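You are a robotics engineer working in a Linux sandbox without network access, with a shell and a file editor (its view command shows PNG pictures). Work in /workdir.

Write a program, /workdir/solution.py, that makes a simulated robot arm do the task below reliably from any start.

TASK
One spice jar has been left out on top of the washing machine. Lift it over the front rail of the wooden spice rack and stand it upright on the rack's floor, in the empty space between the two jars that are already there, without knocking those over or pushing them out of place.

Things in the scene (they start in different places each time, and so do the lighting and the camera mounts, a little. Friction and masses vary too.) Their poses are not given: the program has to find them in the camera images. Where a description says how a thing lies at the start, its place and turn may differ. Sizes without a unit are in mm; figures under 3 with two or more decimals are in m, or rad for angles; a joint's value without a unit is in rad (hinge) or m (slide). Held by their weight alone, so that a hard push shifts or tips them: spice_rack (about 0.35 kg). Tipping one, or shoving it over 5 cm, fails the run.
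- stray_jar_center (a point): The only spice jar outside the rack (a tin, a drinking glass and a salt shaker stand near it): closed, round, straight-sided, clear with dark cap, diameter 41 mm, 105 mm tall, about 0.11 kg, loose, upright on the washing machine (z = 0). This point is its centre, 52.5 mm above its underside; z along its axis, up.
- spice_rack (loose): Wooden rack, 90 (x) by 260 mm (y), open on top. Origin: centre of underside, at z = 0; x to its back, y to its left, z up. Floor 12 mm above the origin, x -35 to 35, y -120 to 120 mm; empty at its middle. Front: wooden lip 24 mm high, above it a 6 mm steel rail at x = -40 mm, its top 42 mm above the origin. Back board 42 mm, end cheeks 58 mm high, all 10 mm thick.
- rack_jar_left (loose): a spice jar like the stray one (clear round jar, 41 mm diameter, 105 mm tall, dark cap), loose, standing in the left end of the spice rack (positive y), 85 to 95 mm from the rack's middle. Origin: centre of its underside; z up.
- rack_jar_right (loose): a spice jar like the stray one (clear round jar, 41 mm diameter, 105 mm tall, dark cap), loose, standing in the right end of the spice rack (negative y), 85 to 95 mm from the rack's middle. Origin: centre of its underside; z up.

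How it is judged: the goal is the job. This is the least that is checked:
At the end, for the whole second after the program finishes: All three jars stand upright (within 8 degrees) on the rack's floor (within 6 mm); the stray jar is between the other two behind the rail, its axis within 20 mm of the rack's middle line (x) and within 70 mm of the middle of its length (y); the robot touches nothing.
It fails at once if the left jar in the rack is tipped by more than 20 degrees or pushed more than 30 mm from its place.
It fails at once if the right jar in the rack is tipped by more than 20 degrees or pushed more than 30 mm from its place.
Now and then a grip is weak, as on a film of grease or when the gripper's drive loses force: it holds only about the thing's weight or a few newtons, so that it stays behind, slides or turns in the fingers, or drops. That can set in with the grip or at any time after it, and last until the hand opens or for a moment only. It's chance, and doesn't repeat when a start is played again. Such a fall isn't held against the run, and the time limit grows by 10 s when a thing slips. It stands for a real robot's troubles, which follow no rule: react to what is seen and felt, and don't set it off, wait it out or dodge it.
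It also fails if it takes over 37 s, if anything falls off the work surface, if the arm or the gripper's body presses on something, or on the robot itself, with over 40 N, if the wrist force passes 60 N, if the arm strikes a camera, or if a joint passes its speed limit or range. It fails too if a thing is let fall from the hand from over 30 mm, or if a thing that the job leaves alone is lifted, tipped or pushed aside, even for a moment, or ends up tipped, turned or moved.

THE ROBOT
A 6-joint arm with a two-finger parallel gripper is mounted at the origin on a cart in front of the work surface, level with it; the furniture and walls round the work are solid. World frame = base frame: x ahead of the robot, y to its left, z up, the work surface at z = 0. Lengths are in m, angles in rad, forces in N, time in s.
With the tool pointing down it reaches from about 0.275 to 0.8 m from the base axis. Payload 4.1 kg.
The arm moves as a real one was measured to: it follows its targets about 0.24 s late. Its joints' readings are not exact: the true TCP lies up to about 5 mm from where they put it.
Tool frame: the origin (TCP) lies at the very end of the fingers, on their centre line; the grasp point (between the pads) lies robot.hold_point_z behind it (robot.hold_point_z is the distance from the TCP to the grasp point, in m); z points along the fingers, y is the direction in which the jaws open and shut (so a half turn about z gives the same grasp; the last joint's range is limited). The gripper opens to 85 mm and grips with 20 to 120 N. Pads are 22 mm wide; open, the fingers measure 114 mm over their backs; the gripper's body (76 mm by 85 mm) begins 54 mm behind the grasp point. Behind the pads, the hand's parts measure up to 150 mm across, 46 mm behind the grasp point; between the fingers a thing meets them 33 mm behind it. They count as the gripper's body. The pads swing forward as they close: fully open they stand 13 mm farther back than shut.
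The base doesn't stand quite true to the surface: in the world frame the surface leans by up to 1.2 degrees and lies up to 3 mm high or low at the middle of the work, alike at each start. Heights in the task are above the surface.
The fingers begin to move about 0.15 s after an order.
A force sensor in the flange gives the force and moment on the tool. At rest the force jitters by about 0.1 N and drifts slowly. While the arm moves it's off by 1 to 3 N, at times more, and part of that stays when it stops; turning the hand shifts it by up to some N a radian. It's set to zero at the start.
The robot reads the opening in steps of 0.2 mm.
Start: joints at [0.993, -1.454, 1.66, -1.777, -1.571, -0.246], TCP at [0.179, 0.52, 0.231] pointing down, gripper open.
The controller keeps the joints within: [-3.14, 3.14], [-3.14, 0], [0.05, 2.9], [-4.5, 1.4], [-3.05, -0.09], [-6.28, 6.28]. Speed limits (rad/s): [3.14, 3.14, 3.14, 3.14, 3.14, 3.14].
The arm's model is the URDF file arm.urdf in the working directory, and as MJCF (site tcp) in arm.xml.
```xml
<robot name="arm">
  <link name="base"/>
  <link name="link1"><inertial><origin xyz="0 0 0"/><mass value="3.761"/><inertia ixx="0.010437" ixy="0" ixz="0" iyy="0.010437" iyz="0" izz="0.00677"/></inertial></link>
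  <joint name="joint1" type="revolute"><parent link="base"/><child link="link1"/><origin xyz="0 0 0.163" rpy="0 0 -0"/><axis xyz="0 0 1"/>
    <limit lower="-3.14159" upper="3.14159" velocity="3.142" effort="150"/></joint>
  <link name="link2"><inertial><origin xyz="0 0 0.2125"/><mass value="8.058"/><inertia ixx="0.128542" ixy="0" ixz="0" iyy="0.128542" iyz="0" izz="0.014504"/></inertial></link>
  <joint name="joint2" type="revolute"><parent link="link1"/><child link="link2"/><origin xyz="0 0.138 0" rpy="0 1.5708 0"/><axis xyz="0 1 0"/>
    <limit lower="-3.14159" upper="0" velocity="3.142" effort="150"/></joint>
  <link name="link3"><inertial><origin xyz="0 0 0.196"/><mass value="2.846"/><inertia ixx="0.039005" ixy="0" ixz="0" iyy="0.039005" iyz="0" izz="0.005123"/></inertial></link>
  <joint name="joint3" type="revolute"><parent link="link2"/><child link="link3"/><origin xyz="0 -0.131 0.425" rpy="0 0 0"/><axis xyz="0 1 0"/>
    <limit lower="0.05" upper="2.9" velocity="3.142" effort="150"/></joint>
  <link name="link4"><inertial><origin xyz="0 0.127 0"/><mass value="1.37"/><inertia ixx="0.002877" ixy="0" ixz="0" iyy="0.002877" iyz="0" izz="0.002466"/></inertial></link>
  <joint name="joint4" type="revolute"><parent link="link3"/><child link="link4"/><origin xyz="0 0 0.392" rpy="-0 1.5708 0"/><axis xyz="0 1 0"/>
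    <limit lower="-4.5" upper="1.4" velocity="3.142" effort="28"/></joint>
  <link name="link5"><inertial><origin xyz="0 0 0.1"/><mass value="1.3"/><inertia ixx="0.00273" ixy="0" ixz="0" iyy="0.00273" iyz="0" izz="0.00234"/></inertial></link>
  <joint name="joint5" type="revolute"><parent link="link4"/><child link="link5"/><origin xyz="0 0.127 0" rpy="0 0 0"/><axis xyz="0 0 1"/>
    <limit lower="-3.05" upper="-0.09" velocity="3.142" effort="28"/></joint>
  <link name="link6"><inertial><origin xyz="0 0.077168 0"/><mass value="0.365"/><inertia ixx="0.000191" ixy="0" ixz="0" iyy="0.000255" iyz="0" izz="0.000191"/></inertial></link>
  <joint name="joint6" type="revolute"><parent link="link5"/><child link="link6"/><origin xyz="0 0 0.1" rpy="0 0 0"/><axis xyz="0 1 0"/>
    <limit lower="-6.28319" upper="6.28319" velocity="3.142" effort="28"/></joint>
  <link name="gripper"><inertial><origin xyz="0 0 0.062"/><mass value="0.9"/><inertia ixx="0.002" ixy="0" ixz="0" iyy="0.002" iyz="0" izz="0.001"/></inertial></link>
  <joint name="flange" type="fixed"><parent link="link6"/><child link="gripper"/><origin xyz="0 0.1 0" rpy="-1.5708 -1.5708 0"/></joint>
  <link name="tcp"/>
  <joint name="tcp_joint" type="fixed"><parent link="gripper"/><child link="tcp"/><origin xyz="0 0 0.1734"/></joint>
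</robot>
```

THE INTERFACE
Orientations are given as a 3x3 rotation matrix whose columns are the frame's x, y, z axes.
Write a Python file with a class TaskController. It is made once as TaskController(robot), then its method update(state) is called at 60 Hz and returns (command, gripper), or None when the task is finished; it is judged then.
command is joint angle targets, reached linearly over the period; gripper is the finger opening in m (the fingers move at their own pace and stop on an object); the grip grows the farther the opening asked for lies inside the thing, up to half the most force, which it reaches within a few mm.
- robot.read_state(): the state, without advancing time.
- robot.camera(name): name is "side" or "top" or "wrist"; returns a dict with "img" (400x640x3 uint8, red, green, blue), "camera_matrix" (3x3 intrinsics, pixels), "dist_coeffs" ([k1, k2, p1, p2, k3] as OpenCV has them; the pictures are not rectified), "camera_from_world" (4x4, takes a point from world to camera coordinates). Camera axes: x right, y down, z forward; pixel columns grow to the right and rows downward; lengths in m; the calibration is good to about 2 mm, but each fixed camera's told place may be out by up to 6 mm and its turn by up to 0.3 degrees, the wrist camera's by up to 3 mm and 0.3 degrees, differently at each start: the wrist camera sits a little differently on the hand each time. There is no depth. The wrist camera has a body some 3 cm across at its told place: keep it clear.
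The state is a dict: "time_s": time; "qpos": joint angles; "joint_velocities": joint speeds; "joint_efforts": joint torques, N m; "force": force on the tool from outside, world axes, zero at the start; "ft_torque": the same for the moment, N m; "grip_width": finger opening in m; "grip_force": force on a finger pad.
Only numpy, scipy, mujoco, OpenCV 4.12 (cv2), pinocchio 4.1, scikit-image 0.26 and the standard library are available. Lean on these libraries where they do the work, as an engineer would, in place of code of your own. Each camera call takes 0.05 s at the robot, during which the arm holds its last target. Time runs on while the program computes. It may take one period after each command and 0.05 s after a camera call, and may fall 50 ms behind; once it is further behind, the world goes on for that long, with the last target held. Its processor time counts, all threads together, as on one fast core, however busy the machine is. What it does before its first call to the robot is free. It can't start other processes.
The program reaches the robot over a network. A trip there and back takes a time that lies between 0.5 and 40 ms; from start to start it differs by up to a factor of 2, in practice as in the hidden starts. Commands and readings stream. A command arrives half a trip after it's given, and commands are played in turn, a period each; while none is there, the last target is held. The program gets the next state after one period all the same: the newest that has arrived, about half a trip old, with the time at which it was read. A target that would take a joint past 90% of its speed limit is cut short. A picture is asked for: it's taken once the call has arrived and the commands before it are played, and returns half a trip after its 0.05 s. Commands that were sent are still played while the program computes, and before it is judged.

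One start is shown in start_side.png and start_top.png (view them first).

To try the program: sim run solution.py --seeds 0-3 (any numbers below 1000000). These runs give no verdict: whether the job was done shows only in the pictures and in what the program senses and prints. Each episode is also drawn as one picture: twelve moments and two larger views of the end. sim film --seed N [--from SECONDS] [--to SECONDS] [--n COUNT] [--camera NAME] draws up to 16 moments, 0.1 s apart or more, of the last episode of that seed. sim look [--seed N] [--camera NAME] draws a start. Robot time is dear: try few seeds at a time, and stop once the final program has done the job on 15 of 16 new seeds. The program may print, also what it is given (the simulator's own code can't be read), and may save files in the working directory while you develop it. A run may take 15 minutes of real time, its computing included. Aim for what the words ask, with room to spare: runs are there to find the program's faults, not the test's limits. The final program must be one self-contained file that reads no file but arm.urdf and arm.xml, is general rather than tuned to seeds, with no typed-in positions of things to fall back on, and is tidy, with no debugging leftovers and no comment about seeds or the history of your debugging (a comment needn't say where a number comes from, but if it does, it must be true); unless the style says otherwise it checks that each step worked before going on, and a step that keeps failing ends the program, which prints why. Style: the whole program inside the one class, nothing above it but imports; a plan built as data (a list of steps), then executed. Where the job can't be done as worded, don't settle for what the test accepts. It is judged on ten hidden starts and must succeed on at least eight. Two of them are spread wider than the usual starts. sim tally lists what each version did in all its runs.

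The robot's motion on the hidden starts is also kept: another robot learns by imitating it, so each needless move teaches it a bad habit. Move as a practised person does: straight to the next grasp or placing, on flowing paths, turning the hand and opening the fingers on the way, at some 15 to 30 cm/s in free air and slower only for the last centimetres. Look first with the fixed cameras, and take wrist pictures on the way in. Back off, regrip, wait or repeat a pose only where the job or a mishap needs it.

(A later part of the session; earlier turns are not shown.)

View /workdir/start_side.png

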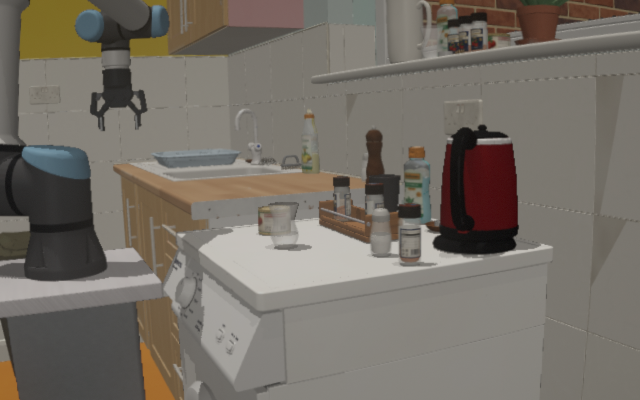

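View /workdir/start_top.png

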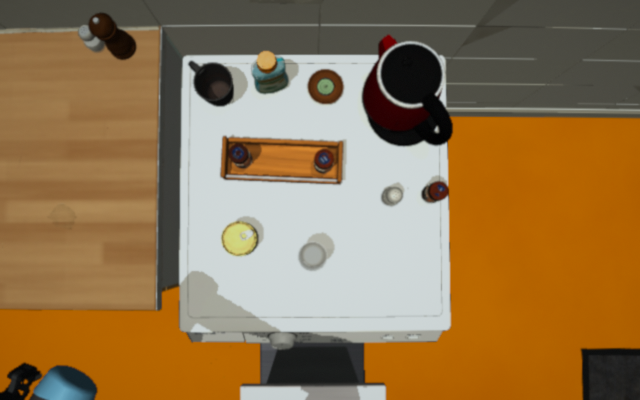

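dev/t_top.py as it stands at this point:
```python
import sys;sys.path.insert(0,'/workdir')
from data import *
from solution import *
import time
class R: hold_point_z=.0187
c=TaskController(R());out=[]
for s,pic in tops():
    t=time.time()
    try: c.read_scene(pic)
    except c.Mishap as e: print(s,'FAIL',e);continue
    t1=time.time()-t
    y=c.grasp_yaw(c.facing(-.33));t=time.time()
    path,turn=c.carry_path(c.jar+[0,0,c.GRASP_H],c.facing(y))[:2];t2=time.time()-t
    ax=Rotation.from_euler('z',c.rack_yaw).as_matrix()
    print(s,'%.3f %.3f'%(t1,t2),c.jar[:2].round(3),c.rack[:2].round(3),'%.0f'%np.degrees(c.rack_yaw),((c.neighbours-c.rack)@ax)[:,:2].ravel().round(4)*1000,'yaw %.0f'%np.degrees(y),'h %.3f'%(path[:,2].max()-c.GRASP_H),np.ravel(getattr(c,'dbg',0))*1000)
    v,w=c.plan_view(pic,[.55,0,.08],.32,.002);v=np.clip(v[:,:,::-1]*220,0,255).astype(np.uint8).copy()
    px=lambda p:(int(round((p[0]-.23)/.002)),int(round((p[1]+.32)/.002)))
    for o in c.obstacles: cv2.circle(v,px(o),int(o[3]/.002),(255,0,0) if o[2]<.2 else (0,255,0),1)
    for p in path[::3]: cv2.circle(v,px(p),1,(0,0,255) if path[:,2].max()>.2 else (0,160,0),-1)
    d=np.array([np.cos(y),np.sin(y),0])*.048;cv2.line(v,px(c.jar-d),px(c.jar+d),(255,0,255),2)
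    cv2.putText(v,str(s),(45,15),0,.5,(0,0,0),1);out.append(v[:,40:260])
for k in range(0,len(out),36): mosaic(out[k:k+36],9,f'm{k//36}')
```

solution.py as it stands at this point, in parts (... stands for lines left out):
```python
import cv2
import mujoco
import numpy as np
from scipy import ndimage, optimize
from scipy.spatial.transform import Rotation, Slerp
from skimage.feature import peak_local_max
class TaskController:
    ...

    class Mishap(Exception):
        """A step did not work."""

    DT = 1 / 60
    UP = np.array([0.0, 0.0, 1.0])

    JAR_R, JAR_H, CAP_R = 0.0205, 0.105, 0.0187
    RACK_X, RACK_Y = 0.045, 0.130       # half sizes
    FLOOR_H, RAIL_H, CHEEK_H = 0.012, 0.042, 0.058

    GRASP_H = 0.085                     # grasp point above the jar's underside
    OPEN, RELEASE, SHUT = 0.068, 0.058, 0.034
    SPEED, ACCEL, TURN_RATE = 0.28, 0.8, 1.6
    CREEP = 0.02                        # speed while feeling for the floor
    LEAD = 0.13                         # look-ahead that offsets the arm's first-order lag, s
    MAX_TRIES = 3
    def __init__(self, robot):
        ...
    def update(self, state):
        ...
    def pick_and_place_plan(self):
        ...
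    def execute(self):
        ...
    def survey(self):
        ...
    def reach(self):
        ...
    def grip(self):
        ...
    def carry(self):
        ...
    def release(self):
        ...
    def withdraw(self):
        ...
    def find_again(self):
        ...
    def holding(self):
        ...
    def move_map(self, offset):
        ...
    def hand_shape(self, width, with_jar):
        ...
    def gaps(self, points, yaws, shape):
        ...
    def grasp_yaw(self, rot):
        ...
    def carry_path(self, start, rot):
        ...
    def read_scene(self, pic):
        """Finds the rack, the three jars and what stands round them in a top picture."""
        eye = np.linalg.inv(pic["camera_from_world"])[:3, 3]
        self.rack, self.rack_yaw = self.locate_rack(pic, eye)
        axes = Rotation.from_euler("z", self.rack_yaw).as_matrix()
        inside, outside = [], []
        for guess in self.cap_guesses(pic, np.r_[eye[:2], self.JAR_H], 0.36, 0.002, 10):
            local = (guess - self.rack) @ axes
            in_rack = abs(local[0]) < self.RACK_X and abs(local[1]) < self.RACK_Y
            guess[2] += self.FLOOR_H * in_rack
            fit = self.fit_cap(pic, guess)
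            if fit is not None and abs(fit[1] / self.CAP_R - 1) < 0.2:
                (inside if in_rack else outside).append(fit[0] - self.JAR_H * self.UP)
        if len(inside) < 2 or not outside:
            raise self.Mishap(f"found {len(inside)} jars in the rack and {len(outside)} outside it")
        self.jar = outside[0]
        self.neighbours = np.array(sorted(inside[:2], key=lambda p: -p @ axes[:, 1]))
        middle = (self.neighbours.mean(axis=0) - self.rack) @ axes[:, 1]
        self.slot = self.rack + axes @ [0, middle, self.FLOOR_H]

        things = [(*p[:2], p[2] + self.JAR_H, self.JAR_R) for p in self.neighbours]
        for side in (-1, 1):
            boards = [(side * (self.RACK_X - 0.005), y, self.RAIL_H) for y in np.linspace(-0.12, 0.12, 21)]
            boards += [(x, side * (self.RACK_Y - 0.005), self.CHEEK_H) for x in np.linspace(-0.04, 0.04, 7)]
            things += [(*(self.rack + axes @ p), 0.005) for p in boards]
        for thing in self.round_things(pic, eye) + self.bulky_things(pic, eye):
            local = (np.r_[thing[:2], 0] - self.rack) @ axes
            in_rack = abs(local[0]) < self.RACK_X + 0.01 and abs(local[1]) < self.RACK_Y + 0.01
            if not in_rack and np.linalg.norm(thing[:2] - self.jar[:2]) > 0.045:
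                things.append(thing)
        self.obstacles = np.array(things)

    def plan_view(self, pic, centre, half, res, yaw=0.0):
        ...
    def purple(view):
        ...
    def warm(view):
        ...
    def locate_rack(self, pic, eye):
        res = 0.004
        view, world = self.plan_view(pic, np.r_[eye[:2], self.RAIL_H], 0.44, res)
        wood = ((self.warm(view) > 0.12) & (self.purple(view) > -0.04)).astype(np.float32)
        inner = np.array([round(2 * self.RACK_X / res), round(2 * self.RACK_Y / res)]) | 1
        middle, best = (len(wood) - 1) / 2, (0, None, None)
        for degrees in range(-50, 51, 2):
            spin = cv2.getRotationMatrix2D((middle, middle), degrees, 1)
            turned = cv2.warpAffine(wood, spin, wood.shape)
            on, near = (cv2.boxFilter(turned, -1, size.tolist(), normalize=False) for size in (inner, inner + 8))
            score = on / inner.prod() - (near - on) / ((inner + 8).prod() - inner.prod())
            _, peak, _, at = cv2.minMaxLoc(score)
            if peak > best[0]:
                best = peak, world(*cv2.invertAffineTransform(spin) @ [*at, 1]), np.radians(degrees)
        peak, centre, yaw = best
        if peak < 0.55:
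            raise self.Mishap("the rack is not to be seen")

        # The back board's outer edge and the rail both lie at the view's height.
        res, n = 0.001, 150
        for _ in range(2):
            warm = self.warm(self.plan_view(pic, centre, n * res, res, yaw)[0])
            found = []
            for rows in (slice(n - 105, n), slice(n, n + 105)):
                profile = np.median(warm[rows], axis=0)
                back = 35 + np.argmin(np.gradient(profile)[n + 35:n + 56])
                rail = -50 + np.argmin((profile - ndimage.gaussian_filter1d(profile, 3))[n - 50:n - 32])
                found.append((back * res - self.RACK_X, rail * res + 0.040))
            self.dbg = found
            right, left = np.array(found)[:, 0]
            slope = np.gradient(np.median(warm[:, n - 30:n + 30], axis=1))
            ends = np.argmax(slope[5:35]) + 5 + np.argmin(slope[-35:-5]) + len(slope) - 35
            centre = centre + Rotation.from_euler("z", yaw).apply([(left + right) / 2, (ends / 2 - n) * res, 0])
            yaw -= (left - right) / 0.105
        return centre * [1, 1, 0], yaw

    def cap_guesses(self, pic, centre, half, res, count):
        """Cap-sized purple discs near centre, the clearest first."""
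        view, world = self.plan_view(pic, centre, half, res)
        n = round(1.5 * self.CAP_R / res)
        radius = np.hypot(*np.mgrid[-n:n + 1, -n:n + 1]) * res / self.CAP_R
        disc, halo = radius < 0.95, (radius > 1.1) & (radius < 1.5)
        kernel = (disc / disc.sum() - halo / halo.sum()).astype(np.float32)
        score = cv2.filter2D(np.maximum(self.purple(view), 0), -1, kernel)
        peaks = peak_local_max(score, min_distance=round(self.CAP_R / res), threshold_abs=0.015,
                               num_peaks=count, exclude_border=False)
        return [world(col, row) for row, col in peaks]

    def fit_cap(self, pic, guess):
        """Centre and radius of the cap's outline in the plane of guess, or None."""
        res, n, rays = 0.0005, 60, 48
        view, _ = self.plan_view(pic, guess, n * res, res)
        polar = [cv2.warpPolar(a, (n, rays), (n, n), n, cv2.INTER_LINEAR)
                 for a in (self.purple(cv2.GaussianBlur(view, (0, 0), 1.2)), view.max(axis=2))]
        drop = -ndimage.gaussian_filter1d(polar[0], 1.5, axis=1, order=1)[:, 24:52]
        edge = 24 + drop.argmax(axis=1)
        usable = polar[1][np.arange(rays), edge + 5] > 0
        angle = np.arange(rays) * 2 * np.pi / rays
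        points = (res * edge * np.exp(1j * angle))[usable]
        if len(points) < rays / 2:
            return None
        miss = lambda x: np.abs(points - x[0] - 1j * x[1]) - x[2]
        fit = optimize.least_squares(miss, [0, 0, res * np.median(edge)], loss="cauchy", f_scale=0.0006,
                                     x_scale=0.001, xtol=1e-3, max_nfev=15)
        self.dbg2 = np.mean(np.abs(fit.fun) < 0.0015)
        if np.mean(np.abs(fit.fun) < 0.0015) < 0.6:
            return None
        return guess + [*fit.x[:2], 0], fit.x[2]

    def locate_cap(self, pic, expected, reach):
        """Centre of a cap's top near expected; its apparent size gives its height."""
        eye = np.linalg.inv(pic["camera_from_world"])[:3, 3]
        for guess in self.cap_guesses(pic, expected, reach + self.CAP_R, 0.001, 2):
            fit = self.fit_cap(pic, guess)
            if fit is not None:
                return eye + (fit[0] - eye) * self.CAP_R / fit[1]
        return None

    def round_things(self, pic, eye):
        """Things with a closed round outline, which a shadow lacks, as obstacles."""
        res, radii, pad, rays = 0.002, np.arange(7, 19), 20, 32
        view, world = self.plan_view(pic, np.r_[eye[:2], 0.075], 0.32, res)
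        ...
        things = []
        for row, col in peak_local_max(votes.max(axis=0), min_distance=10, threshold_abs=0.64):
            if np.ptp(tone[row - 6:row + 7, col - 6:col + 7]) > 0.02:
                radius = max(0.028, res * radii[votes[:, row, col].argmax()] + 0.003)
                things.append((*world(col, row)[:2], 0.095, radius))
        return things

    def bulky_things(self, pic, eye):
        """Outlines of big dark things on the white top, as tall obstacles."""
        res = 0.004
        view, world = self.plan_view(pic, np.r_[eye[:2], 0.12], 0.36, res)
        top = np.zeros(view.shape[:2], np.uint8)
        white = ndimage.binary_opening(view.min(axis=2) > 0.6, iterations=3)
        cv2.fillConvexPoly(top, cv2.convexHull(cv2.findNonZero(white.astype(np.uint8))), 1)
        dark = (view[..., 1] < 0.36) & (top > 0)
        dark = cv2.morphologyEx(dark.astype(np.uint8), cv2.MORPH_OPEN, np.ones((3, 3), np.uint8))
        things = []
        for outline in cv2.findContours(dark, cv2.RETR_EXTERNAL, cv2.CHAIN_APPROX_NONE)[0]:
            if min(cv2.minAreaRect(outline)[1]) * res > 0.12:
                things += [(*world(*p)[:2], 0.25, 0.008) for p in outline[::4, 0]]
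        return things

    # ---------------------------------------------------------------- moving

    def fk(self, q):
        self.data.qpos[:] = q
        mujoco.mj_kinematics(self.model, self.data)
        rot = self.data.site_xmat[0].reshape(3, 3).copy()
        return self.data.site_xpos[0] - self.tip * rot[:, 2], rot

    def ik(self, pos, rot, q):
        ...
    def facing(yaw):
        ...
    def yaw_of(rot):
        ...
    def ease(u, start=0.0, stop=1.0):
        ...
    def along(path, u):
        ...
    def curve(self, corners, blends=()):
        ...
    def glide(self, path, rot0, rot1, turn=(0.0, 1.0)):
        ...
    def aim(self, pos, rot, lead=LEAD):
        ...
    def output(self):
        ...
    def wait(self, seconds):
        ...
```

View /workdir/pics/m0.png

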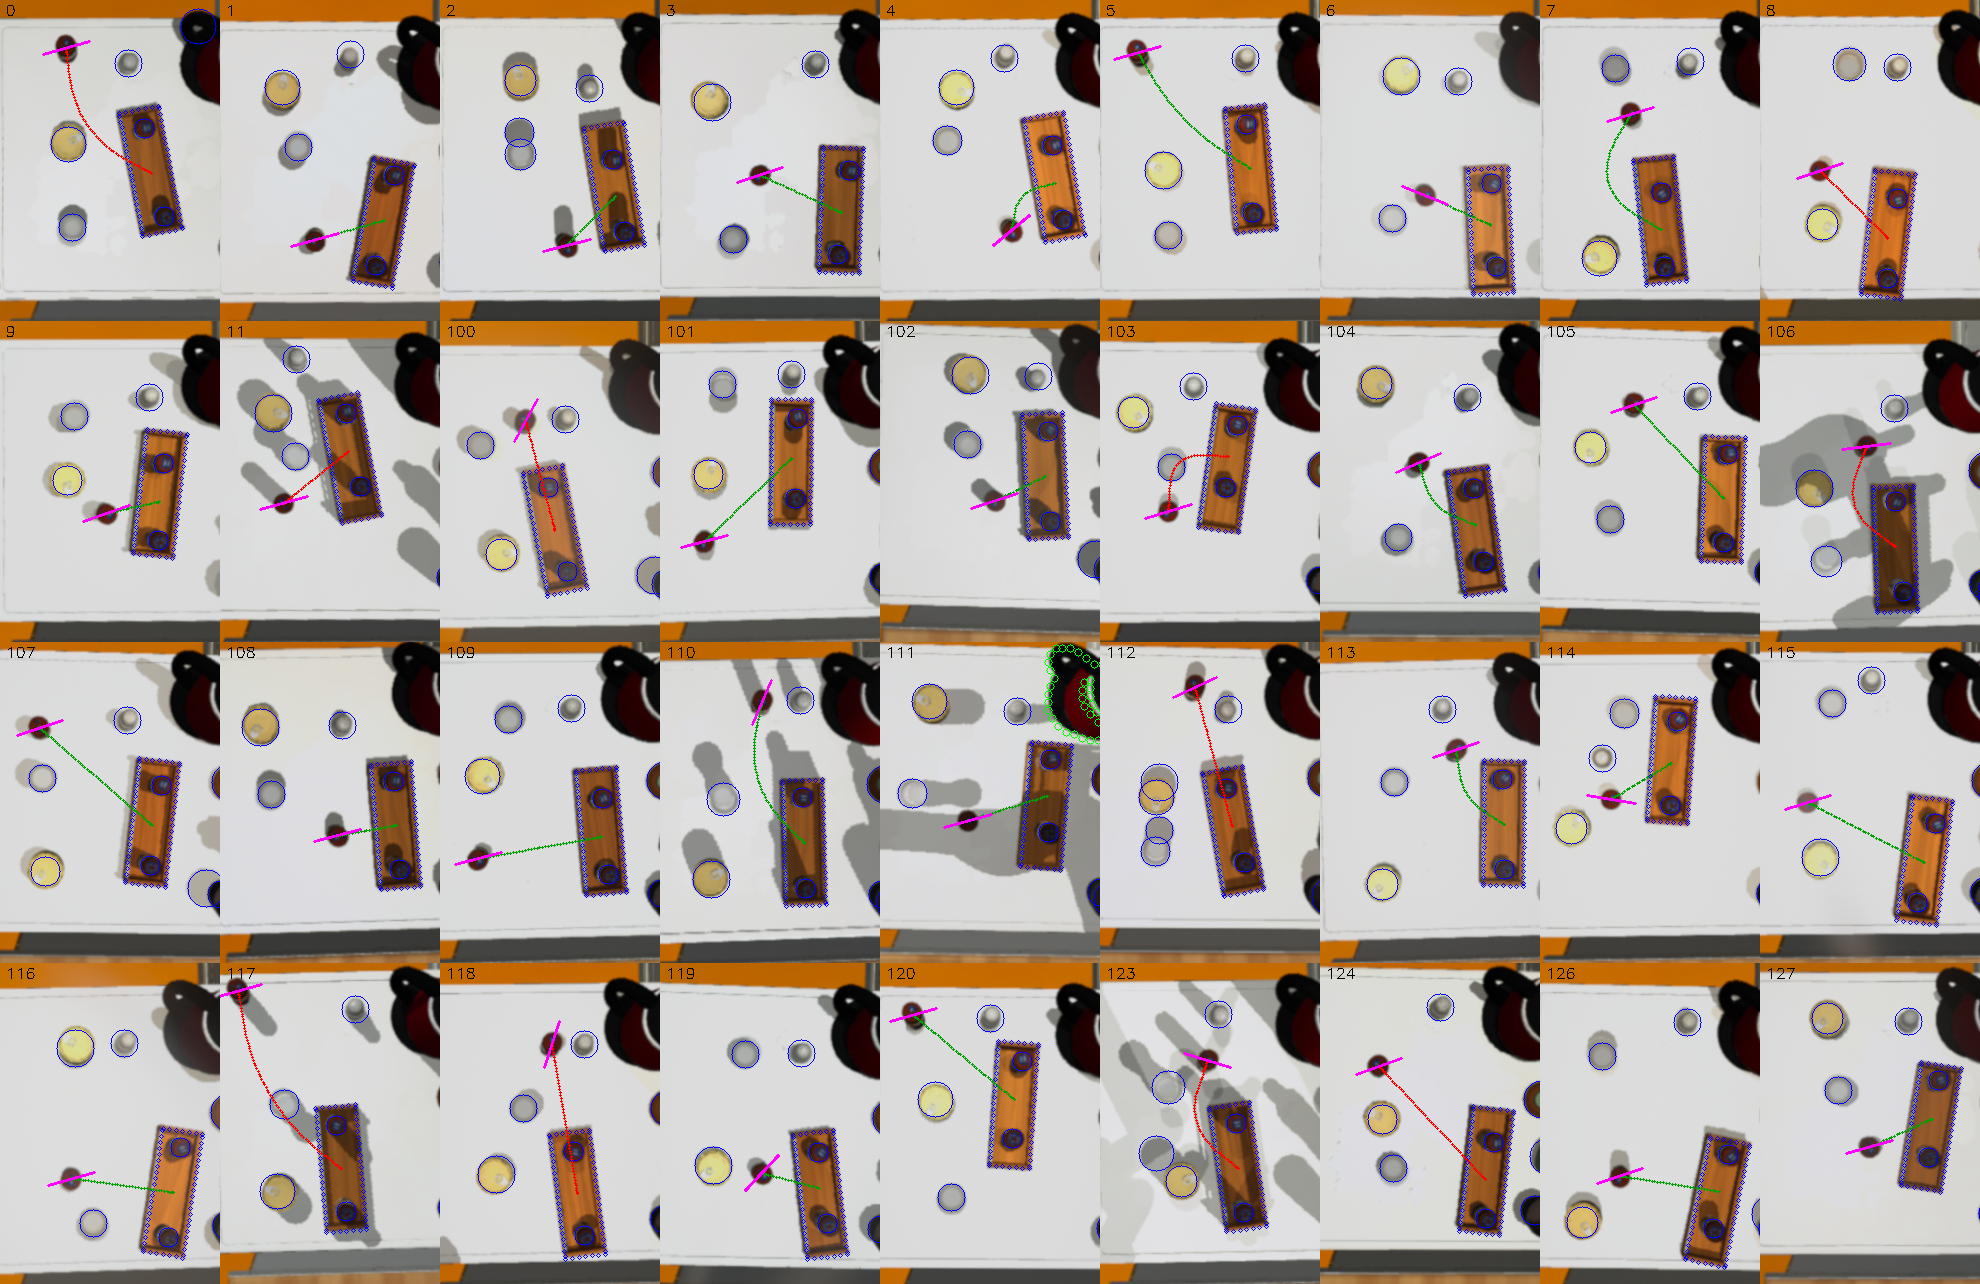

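```bash
cd /workdir; python3 - <<'E'
import pickle,cv2
d=pickle.load(open('data/s5.pkl','rb'))['side']['img'][:,:,::-1]
cv2.imwrite('pics/z.png',cv2.resize(d[0:170,220:640],None,fx=4.5,fy=4.5,interpolation=cv2.INTER_CUBIC))
E
```

View /workdir/pics/z.png

View /workdir/pics/film_15_0.png

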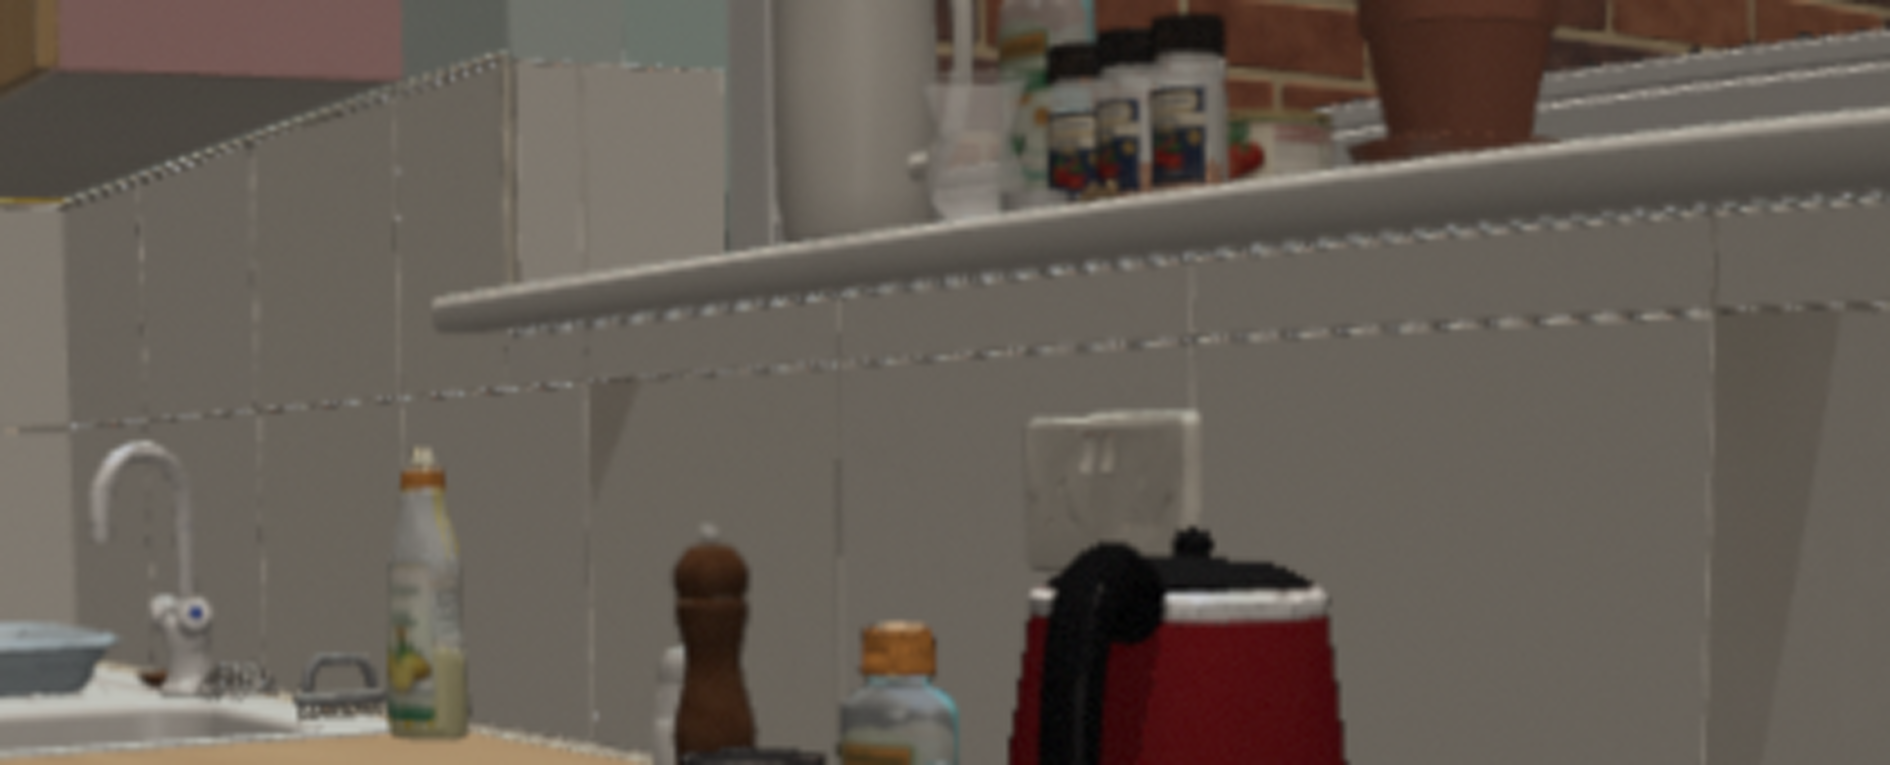

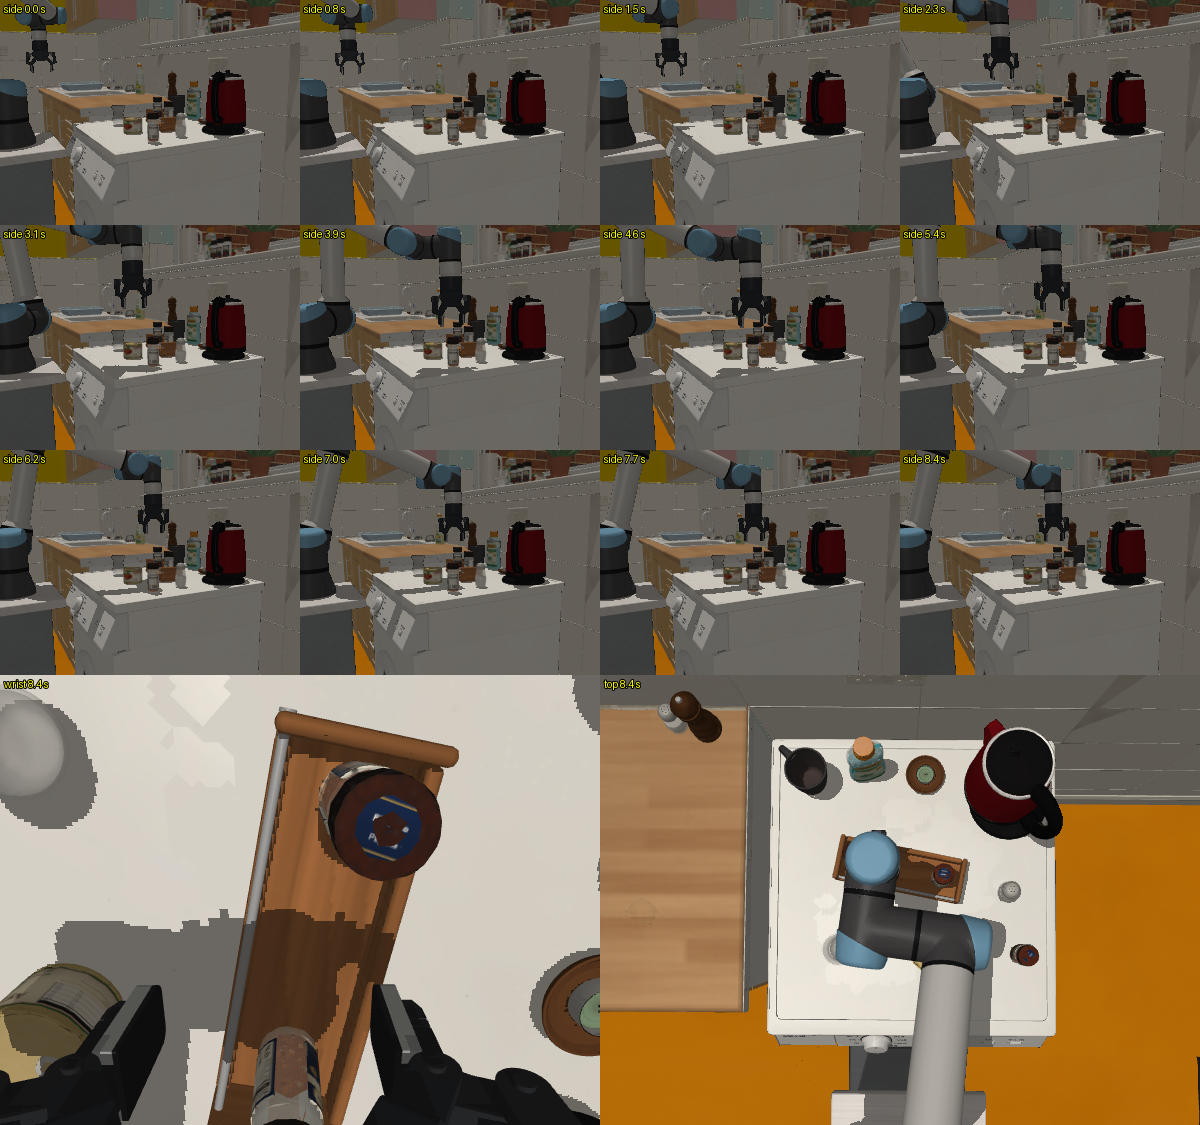

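```bash
cd /workdir; python3 - <<'E'
import re
s=open('solution.py').read()
a=s.index("        inside, outside = [], []");b=s.index("        middle = (self.neighbours.mean")
s=s[:a]+'''        self.neighbours = self.locate_rack_jars(pic)
        self.jar = self.standing_jar(pic, eye, 0.36)
        if self.jar is None:
            raise self.Mishap("the stray jar is not to be seen")
'''+s[b:]
a=s.index("        # The back board's outer edge");b=s.index("    def cap_guesses")
s=s[:a]+'''        # The back board's outer edge and the rail both lie at the view's height.
        res, n = 0.001, 150
        for _ in range(2):
            view, _ = self.plan_view(pic, centre, n * res, res, yaw)
            blue, warm = view[..., 2], self.warm(view)
            halves = []
            for rows in (slice(n - 105, n), slice(n, n + 105)):
                back = 35 + np.argmax(np.gradient(np.median(blue[rows], axis=0))[n + 35:n + 56])
                profile = np.median(warm[rows], axis=0)
                rail = -50 + np.argmin((profile - ndimage.gaussian_filter1d(profile, 3))[n - 50:n - 30])
                halves.append((back * res - self.RACK_X + rail * res - self.RAIL_X) / 2)
            self.dbg = back-45, rail+40
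            right, left = halves
            slope = np.gradient(np.median(warm[:, n - 30:n + 30], axis=1))
            ends = np.argmax(slope[5:35]) + 5 + np.argmin(slope[-35:-5]) + len(slope) - 35
            centre = centre + Rotation.from_euler("z", yaw).apply([(left + right) / 2, (ends / 2 - n) * res, 0])
            yaw -= (left - right) / 0.105
        return centre * [1, 1, 0], yaw

    def locate_rack_jars(self, pic):
        """The undersides of the left and the right jar, whose caps are bluer than wood."""
        res, n = 0.001, 140
        centre = self.rack + (self.FLOOR_H + self.JAR_H) * self.UP
        view, world = self.plan_view(pic, centre, n * res, res, self.rack_yaw)
        yellow = (view[..., 1] - view[..., 2]) / (view.sum(axis=2) + 0.1)
        score = cv2.filter2D(self.purple(view) - 0.5 * yellow, -1, self.disc(res, 0, 1))
        score -= cv2.filter2D(view[..., 1], -1, self.disc(res, 0, 1)) * 0.2
        score = score[n - 104:n + 105, n - 18:n + 19]
        peaks = peak_local_max(score - np.median(score), min_distance=30, threshold_abs=0.03,
                               num_peaks=2, exclude_border=False)
        self.dbg = (*self.dbg, *[score[r, c] - np.median(score) for r, c in peaks])
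        if len(peaks) < 2:
            raise self.Mishap("the two jars in the rack are not to be seen")
        caps = [world(n - 18 + col, n - 104 + row) for row, col in sorted(peaks.tolist(), reverse=True)]
        return np.array(caps) - self.JAR_H * self.UP

    def in_rack_frame(self, point):
        return Rotation.from_euler("z", -self.rack_yaw).apply(np.r_[point[:2], 0] - self.rack)

    def over_rack(self, point, margin=0.0):
        return np.all(np.abs(self.in_rack_frame(point)[:2]) < np.add([self.RACK_X, self.RACK_Y], margin))

    def standing_jar(self, pic, around, reach):
        """The underside of the upright jar that is not one of the rack's two, or None."""
        for guess in self.cap_guesses(pic, np.r_[around[:2], self.rack[2] + self.JAR_H], reach, 0.002, 8):
            if np.linalg.norm(self.neighbours[:, :2] - guess[:2], axis=1).min() > 0.03:
                fit = self.fit_cap(pic, guess + self.FLOOR_H * self.over_rack(guess) * self.UP)
                if fit is not None and abs(fit[1] / self.CAP_R - 1) < 0.2:
                    return fit[0] - self.JAR_H * self.UP
        return None

    def disc(self, res, inner, outer):
        """An averaging kernel over the ring between two multiples of the cap's radius."""
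        n = round(1.5 * self.CAP_R / res)
        radius = np.hypot(*np.mgrid[-n:n + 1, -n:n + 1]) * res / self.CAP_R
        ring = (radius >= inner) & (radius < outer)
        return (ring / ring.sum()).astype(np.float32)

'''+s[b:]
a=s.index("        n = round(1.5 * self.CAP_R / res)\n        radius = np.hypot(*np.mgrid[-n:n + 1, -n:n + 1]) * res / self.CAP_R\n        disc, halo");b=s.index("        score = cv2.filter2D(np.maximum")
s=s[:a]+"        kernel = self.disc(res, 0, 0.95) - self.disc(res, 1.1, 1.5)\n"+s[b:]
s=s.replace('''            local = (np.r_[thing[:2], 0] - self.rack) @ axes
            in_rack = abs(local[0]) < self.RACK_X + 0.01 and abs(local[1]) < self.RACK_Y + 0.01
            if not in_rack and''','''            if not self.over_rack(thing, 0.015) and''')
a=s.index("    def bulky_things");b=s.index("    # ---------------------------------------------------------------- moving")
s=s[:a]+'''    def bulky_things(self, pic, eye):
        """The outline of the kettle, a big red body with black parts, as tall obstacles."""
        res = 0.004
        view, world = self.plan_view(pic, np.r_[eye[:2], 0.12], 0.36, res)
        red = ndimage.binary_opening(self.purple(view) > 0.06, iterations=3) & (view[..., 1] < 0.4)
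        dark = ndimage.binary_opening((view[..., 1] < 0.4) & (view[..., 0] > 0) & (self.warm(view) < 0.12), iterations=2)
        labels, count = ndimage.label(red & (view[..., 1] - view[..., 2] < 0.02))
        if not count:
            return []
        body = labels == 1 + np.bincount(labels.ravel())[1:].argmax()
        if body.sum() * res ** 2 < 0.0025:
            return []
        body = ndimage.binary_dilation(body, iterations=2)
        kettle = ndimage.binary_dilation(body, iterations=30, mask=dark).astype(np.uint8)
        outline = max(cv2.findContours(kettle, cv2.RETR_EXTERNAL, cv2.CHAIN_APPROX_NONE)[0], key=len)
        return [(*world(*p)[:2], 0.25, 0.006) for p in outline[::4, 0]]

'''+s[b:]
s=s.replace("    FLOOR_H, RAIL_H,","    RAIL_X = -0.040\n    FLOOR_H, RAIL_H,")
s=s.replace("CAP_R = 0.0205, 0.105, 0.0187","CAP_R = 0.0205, 0.105, 0.0189")
open('solution.py','w').write(s)
E
python3 dev/t_top.py
```

View /workdir/pics/m1.png

```text
0 0.105 0.007 [ 0.442 -0.225] [0.614 0.021] -11 [  5.  94.   1. -86.] yaw -16 h 0.140 [-1000.      1000.       234.2919   229.2916]
1 0.096 0.003 [0.499 0.159] [0.639 0.126] 10 [ -4.  87.   1. -97.] yaw -15 h 0.085 [-1000.      1000.       232.4426   221.1382]
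2 0.093 0.003 [0.563 0.169] [0.66  0.053] -9 [  2.  91.   3. -54.] yaw -9 h 0.085 [-1000.      1000.       234.8409   227.5884]
3 0.091 0.003 [0.509 0.029] [0.674 0.1  ] 2 [ -7.  87.  10. -80.] yaw -18 h 0.085 [   0.     1000.      252.2797  242.0375]
4 0.091 0.003 [0.572 0.14 ] [0.66  0.033] -10 [ -1.  86.   5. -63.] yaw -40 h 0.085 [-1000.      1000.       261.041    251.4212]
5 0.092 0.003 [ 0.385 -0.216] [0.614 0.017] -5 [ -7.  88.  -4. -88.] yaw -15 h 0.085 [-2000.      1000.       281.8524   270.6375]
6 0.086 0.003 [0.519 0.069] [0.653 0.142] -3 [  5.  69.   3. -96.] yaw 22 h 0.085 [   0.     1000.      190.1396  180.0627]
7 0.094 0.004 [ 0.491 -0.092] [0.552 0.121] -6 [ -3.  91.   5. -57.] yaw -16 h 0.085 [-2000.      1000.       242.3611   236.4529]
8 0.094 0.005 [0.429 0.021] [0.568 0.149] 7 [  6.  88.   7. -74.] yaw -18 h 0.140 [-1000.      1000.       229.8435   220.8508]
9 0.092 0.003 [0.522 0.064] [0.632 0.025] 6 [  3.  93.  -3. -61.] yaw -14 h 0.085 [-2000.      2000.       276.9999   271.6495]
10 0.100 0.007 [ 0.385 -0.24 ] [0.607 0.016] -8 [  1.  84.  -1. -87.] yaw -18 h 0.140 [-1000.      1000.       138.4914    92.3566]
11 0.094 0.005 [0.437 0.043] [ 0.572 -0.048] -11 [  6.  61.   7. -88.] yaw -16 h 0.140 [-1000.      2000.       243.4545   231.1772]
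100 0.087 0.007 [ 0.48  -0.121] [0.542 0.098] -11 [  6.  83.   1. -87.] yaw -61 h 0.160 [-1000.      2000.       114.2776    96.385 ]
101 0.093 0.003 [0.398 0.12 ] [ 0.575 -0.039] 1 [  6.  74.   7. -86.] yaw -14 h 0.085 [-2000.      2000.       235.3571   221.1931]
102 0.090 0.003 [0.539 0.039] [ 0.643 -0.011] -3 [  3.  91.   7. -90.] yaw -18 h 0.085 [-2000.      1000.       175.6358   150.2108]
103 0.096 0.007 [0.446 0.059] [ 0.567 -0.026] 8 [ -1.  39.   4. -87.] yaw -17 h 0.140 [-2000.      2000.       263.3845   248.7885]
104 0.093 0.003 [ 0.506 -0.037] [0.625 0.1  ] -8 [  3.  60.   4. -87.] yaw -18 h 0.085 [-1000.      1000.       214.0692   205.4288]
105 0.092 0.003 [ 0.497 -0.153] [0.678 0.037] 2 [ -1.  85.   3. -91.] yaw -18 h 0.085 [-1000.      1000.       293.8845   286.1487]
106 0.099 0.007 [ 0.522 -0.07 ] [0.583 0.136] -2 [ 11.  85.   0. -97.] yaw -7 h 0.140 [-1000.      2000.       238.4341   226.8474]
107 0.092 0.003 [ 0.389 -0.148] [0.618 0.042] 6 [  2.  85.   6. -76.] yaw -19 h 0.085 [-1000.      3000.       220.7121   208.9167]
108 0.096 0.003 [0.544 0.067] [0.663 0.047] -5 [ -3.  86.   1. -88.] yaw -15 h 0.085 [-1000.      1000.       260.8149   248.1592]
109 0.102 0.003 [0.387 0.113] [0.635 0.058] -5 [  4.  86.   4. -65.] yaw -15 h 0.085 [-1000.      1000.       201.9318   193.8656]
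110 0.097 0.007 [ 0.513 -0.201] [0.6   0.081] -1 [ -2.  91.  -4. -91.] yaw 59 h 0.160 [-1000.      1000.       245.5468   240.1281]
111 0.100 0.003 [0.485 0.037] [0.644 0.007] 5 [  7.  53.  -3. -92.] yaw -15 h 0.085 [  0.       0.     232.9485 214.1578]
112 0.097 0.007 [ 0.499 -0.23 ] [0.578 0.058] -10 [  8.  64.  -1. -86.] yaw -25 h 0.160 [-2000.      1000.       219.5762   211.8421]
113 0.092 0.003 [ 0.581 -0.105] [0.68  0.042] 1 [ -1.  92.  -8. -88.] yaw -14 h 0.085 [-2000.      1000.       222.128    192.4449]
114 0.092 0.003 [ 0.452 -0.006] [ 0.575 -0.085] 4 [  2.  92.   4. -77.] yaw 9 h 0.085 [-1000.      2000.       270.8034   254.352 ]
115 0.097 0.003 [0.405 0.   ] [0.641 0.117] 7 [ -7.  85.   8. -78.] yaw -18 h 0.085 [-1000.      1000.       265.0982   258.2136]
116 0.091 0.003 [0.452 0.11 ] [0.657 0.14 ] 9 [  2.  89.  -2. -92.] yaw -16 h 0.085 [-1000.         0.       188.5203   185.6606]
117 0.094 0.009 [ 0.346 -0.265] [0.555 0.091] -5 [ -0.  86.  -6. -88.] yaw -15 h 0.140 [-2000.      2000.       241.4951   236.1372]
118 0.095 0.007 [ 0.533 -0.158] [0.587 0.142] -7 [  1.  83.  -0. -87.] yaw 78 h 0.160 [-2000.      2000.       235.0758   232.0529]
119 0.093 0.003 [0.513 0.1  ] [0.633 0.143] -7 [  4.  58.   3. -86.] yaw -47 h 0.085 [-2000.      2000.       214.1552   127.0298]
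120 0.092 0.003 [ 0.376 -0.217] [ 0.58  -0.037] 4 [ -1.  67.   7. -88.] yaw -16 h 0.085 [-2000.      2000.       284.8425   263.0196]
121 0.096 0.003 [0.548 0.091] [0.65  0.049] 3 [  3.  52.  -3. -95.] yaw -27 h 0.085 [-2000.      1000.       118.7767    92.4675]
122 0.091 0.003 [0.465 0.109] [0.592 0.033] -5 [  5.  74.   8. -90.] yaw -15 h 0.085 [-1000.      1000.        81.756     59.1966]
123 0.094 0.007 [ 0.525 -0.125] [0.588 0.087] -8 [ -4.  91.   6. -88.] yaw 17 h 0.140 [-1000.      2000.       228.2913   218.8924]
124 0.096 0.006 [ 0.427 -0.114] [0.646 0.096] 6 [  4.  93.   4. -60.] yaw -19 h 0.140 [-2000.      2000.       242.578    228.7466]
125 0.089 0.007 [ 0.508 -0.201] [0.642 0.001] -8 [  6.  73.   8. -69.] yaw -48 h 0.140 [-1000.      1000.        97.7659    71.3396]
126 0.094 0.003 [0.469 0.105] [0.667 0.158] 12 [  0.  54.   0. -97.] yaw -18 h 0.085 [-1000.      1000.       243.1741   231.2082]
127 0.094 0.005 [0.528 0.047] [0.654 0.008] 10 [  2.  61.  -4. -94.] yaw -15 h 0.085 [-1000.      1000.       171.6217   145.7512]
128 0.093 0.007 [ 0.575 -0.226] [0.657 0.105] -1 [ -9.  88.   2. -78.] yaw -26 h 0.140 [1000.     1000.      259.8478  251.9427]
129 0.097 0.003 [0.4   0.072] [0.524 0.144] 8 [  5.  72.   9. -60.] yaw -17 h 0.085 [   0.     1000.      203.8322  193.6185]
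130 0.095 0.003 [ 0.547 -0.005] [0.652 0.047] -1 [  5.  64.   6. -62.] yaw -26 h 0.085 [-1000.      2000.       234.5897   226.1885]
131 0.097 0.007 [ 0.435 -0.181] [ 0.578 -0.02 ] -9 [ -1.  78.   3. -84.] yaw -14 h 0.140 [-2000.      2000.       207.4241   191.4576]
132 0.102 0.004 [ 0.446 -0.248] [0.596 0.122] 7 [  5.  56.   8. -94.] yaw -18 h 0.085 [-2000.      2000.       232.5084   219.1869]
133 0.095 0.007 [ 0.511 -0.128] [0.587 0.127] 3 [  3.  62.   5. -90.] yaw -17 h 0.140 [-2000.      1000.        74.8158    63.1454]
134 0.101 0.003 [ 0.399 -0.01 ] [0.539 0.085] 7 [ -3.  93.   5. -83.] yaw -18 h 0.085 [-1000.      1000.       248.5766   201.125 ]
135 0.092 0.003 [ 0.434 -0.082] [0.546 0.066] 10 [  3.  50.   7. -89.] yaw -15 h 0.085 [-2000.      2000.       116.1607    87.6195]
136 0.096 0.006 [ 0.437 -0.049] [0.612 0.105] -5 [  5.  87.  -4. -87.] yaw -15 h 0.140 [-2000.      2000.       237.9479   182.9181]
137 0.094 0.004 [0.468 0.053] [0.622 0.12 ] 4 [  1.  88.  -7. -92.] yaw -16 h 0.085 [-1000.      1000.       254.9293   251.3192]
138 0.092 0.006 [ 0.346 -0.216] [0.611 0.145] 9 [  8.  88.   6. -61.] yaw -16 h 0.140 [-1000.      1000.        97.0737    91.2968]
139 0.093 0.008 [ 0.469 -0.236] [0.545 0.097] -11 [  1.  85.   3. -41.] yaw -16 h 0.160 [ 3000.     -3000.       160.4875   141.9968]
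140 0.095 0.003 [0.466 0.168] [0.601 0.115] -7 [  3.  88.   7. -69.] yaw -17 h 0.085 [-1000.      2000.       187.1752   181.9561]
141 0.101 0.008 [ 0.42  -0.071] [0.537 0.164] -8 [  2.  55.   4. -67.] yaw -18 h 0.160 [-1000.      2000.       210.5526   204.34  ]
142 0.091 0.008 [ 0.396 -0.224] [0.504 0.152] 10 [  8.  27.   0. -94.] yaw -15 h 0.160 [-1000.      1000.       141.6304   129.97  ]
143 0.094 0.003 [0.401 0.135] [0.61  0.106] 4 [  8.  92.  -2. -92.] yaw -16 h 0.085 [-2000.      2000.       147.525    145.0265]
144 0.092 0.007 [ 0.401 -0.096] [0.635 0.075] -9 [  3.  83.   5. -63.] yaw -19 h 0.140 [-1000.      2000.       116.8091    96.8178]
145 0.094 0.007 [0.459 0.141] [ 0.533 -0.065] -9 [  6.  79.  -2. -85.] yaw -19 h 0.140 [-1000.      2000.       231.3381   214.0912]
146 0.091 0.003 [0.423 0.111] [ 0.587 -0.02 ] -2 [  6.  75.   4. -87.] yaw -17 h 0.085 [-3000.      1000.       162.5673   112.622 ]
147 0.097 0.003 [0.488 0.095] [0.61 0.08] 2 [  5.  85.   0. -97.] yaw -18 h 0.085 [-1000.      2000.       242.4536   231.2305]
148 0.093 0.003 [0.579 0.106] [0.681 0.07 ] 4 [ -0.  94.   3. -86.] yaw -16 h 0.085 [-1000.      2000.       214.3998   204.5847]
149 0.097 0.004 [ 0.512 -0.11 ] [0.559 0.112] 4 [  3.  64.   4. -90.] yaw -21 h 0.085 [-2000.      1000.       232.9991   223.2863]
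150 0.097 0.003 [0.535 0.095] [0.649 0.091] -4 [  9.  91.   8. -77.] yaw -19 h 0.085 [-2000.      2000.       235.3423   227.4327]
151 0.099 0.003 [0.547 0.077] [0.661 0.039] 4 [  1.  90.   2. -52.] yaw -16 h 0.085 [-1000.      1000.        89.0996    54.1845]
152 0.101 0.003 [0.438 0.057] [0.579 0.022] 0 [  1.  93.  -2. -39.] yaw -15 h 0.085 [-1000.      2000.       241.627    230.8633]
153 0.097 0.003 [ 0.471 -0.083] [0.61  0.067] 7 [  7.  63.   8. -94.] yaw -18 h 0.085 [-1000.      1000.       136.6076   108.4167]
154 0.104 0.005 [ 0.523 -0.048] [0.628 0.102] -8 [  9.  83.   8. -94.] yaw -18 h 0.110 [-1000.      1000.       228.3119   205.7618]
155 0.098 0.003 [ 0.43  -0.094] [0.678 0.089] 1 [  5.  42.   3. -90.] yaw -14 h 0.085 [-1000.     1000.      261.996   250.19 ]
156 0.101 0.003 [ 0.409 -0.072] [ 0.543 -0.039] -10 [ -2.  91.  -2. -93.] yaw -15 h 0.085 [-2000.      2000.       251.5902   241.9039]
157 0.097 0.007 [ 0.444 -0.185] [0.589 0.042] -7 [  5.  38.   7. -90.] yaw -17 h 0.160 [-1000.      2000.       243.9784   235.1496]
158 0.094 0.007 [ 0.517 -0.135] [0.581 0.095] 1 [ 11.  55.   9. -48.] yaw 31 h 0.160 [-1000.      2000.       112.29      92.5061]
159 0.099 0.003 [0.466 0.126] [0.597 0.009] -4 [  3.  67.  -2. -59.] yaw -19 h 0.085 [-1000.      2000.       202.0247   188.5603]
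```

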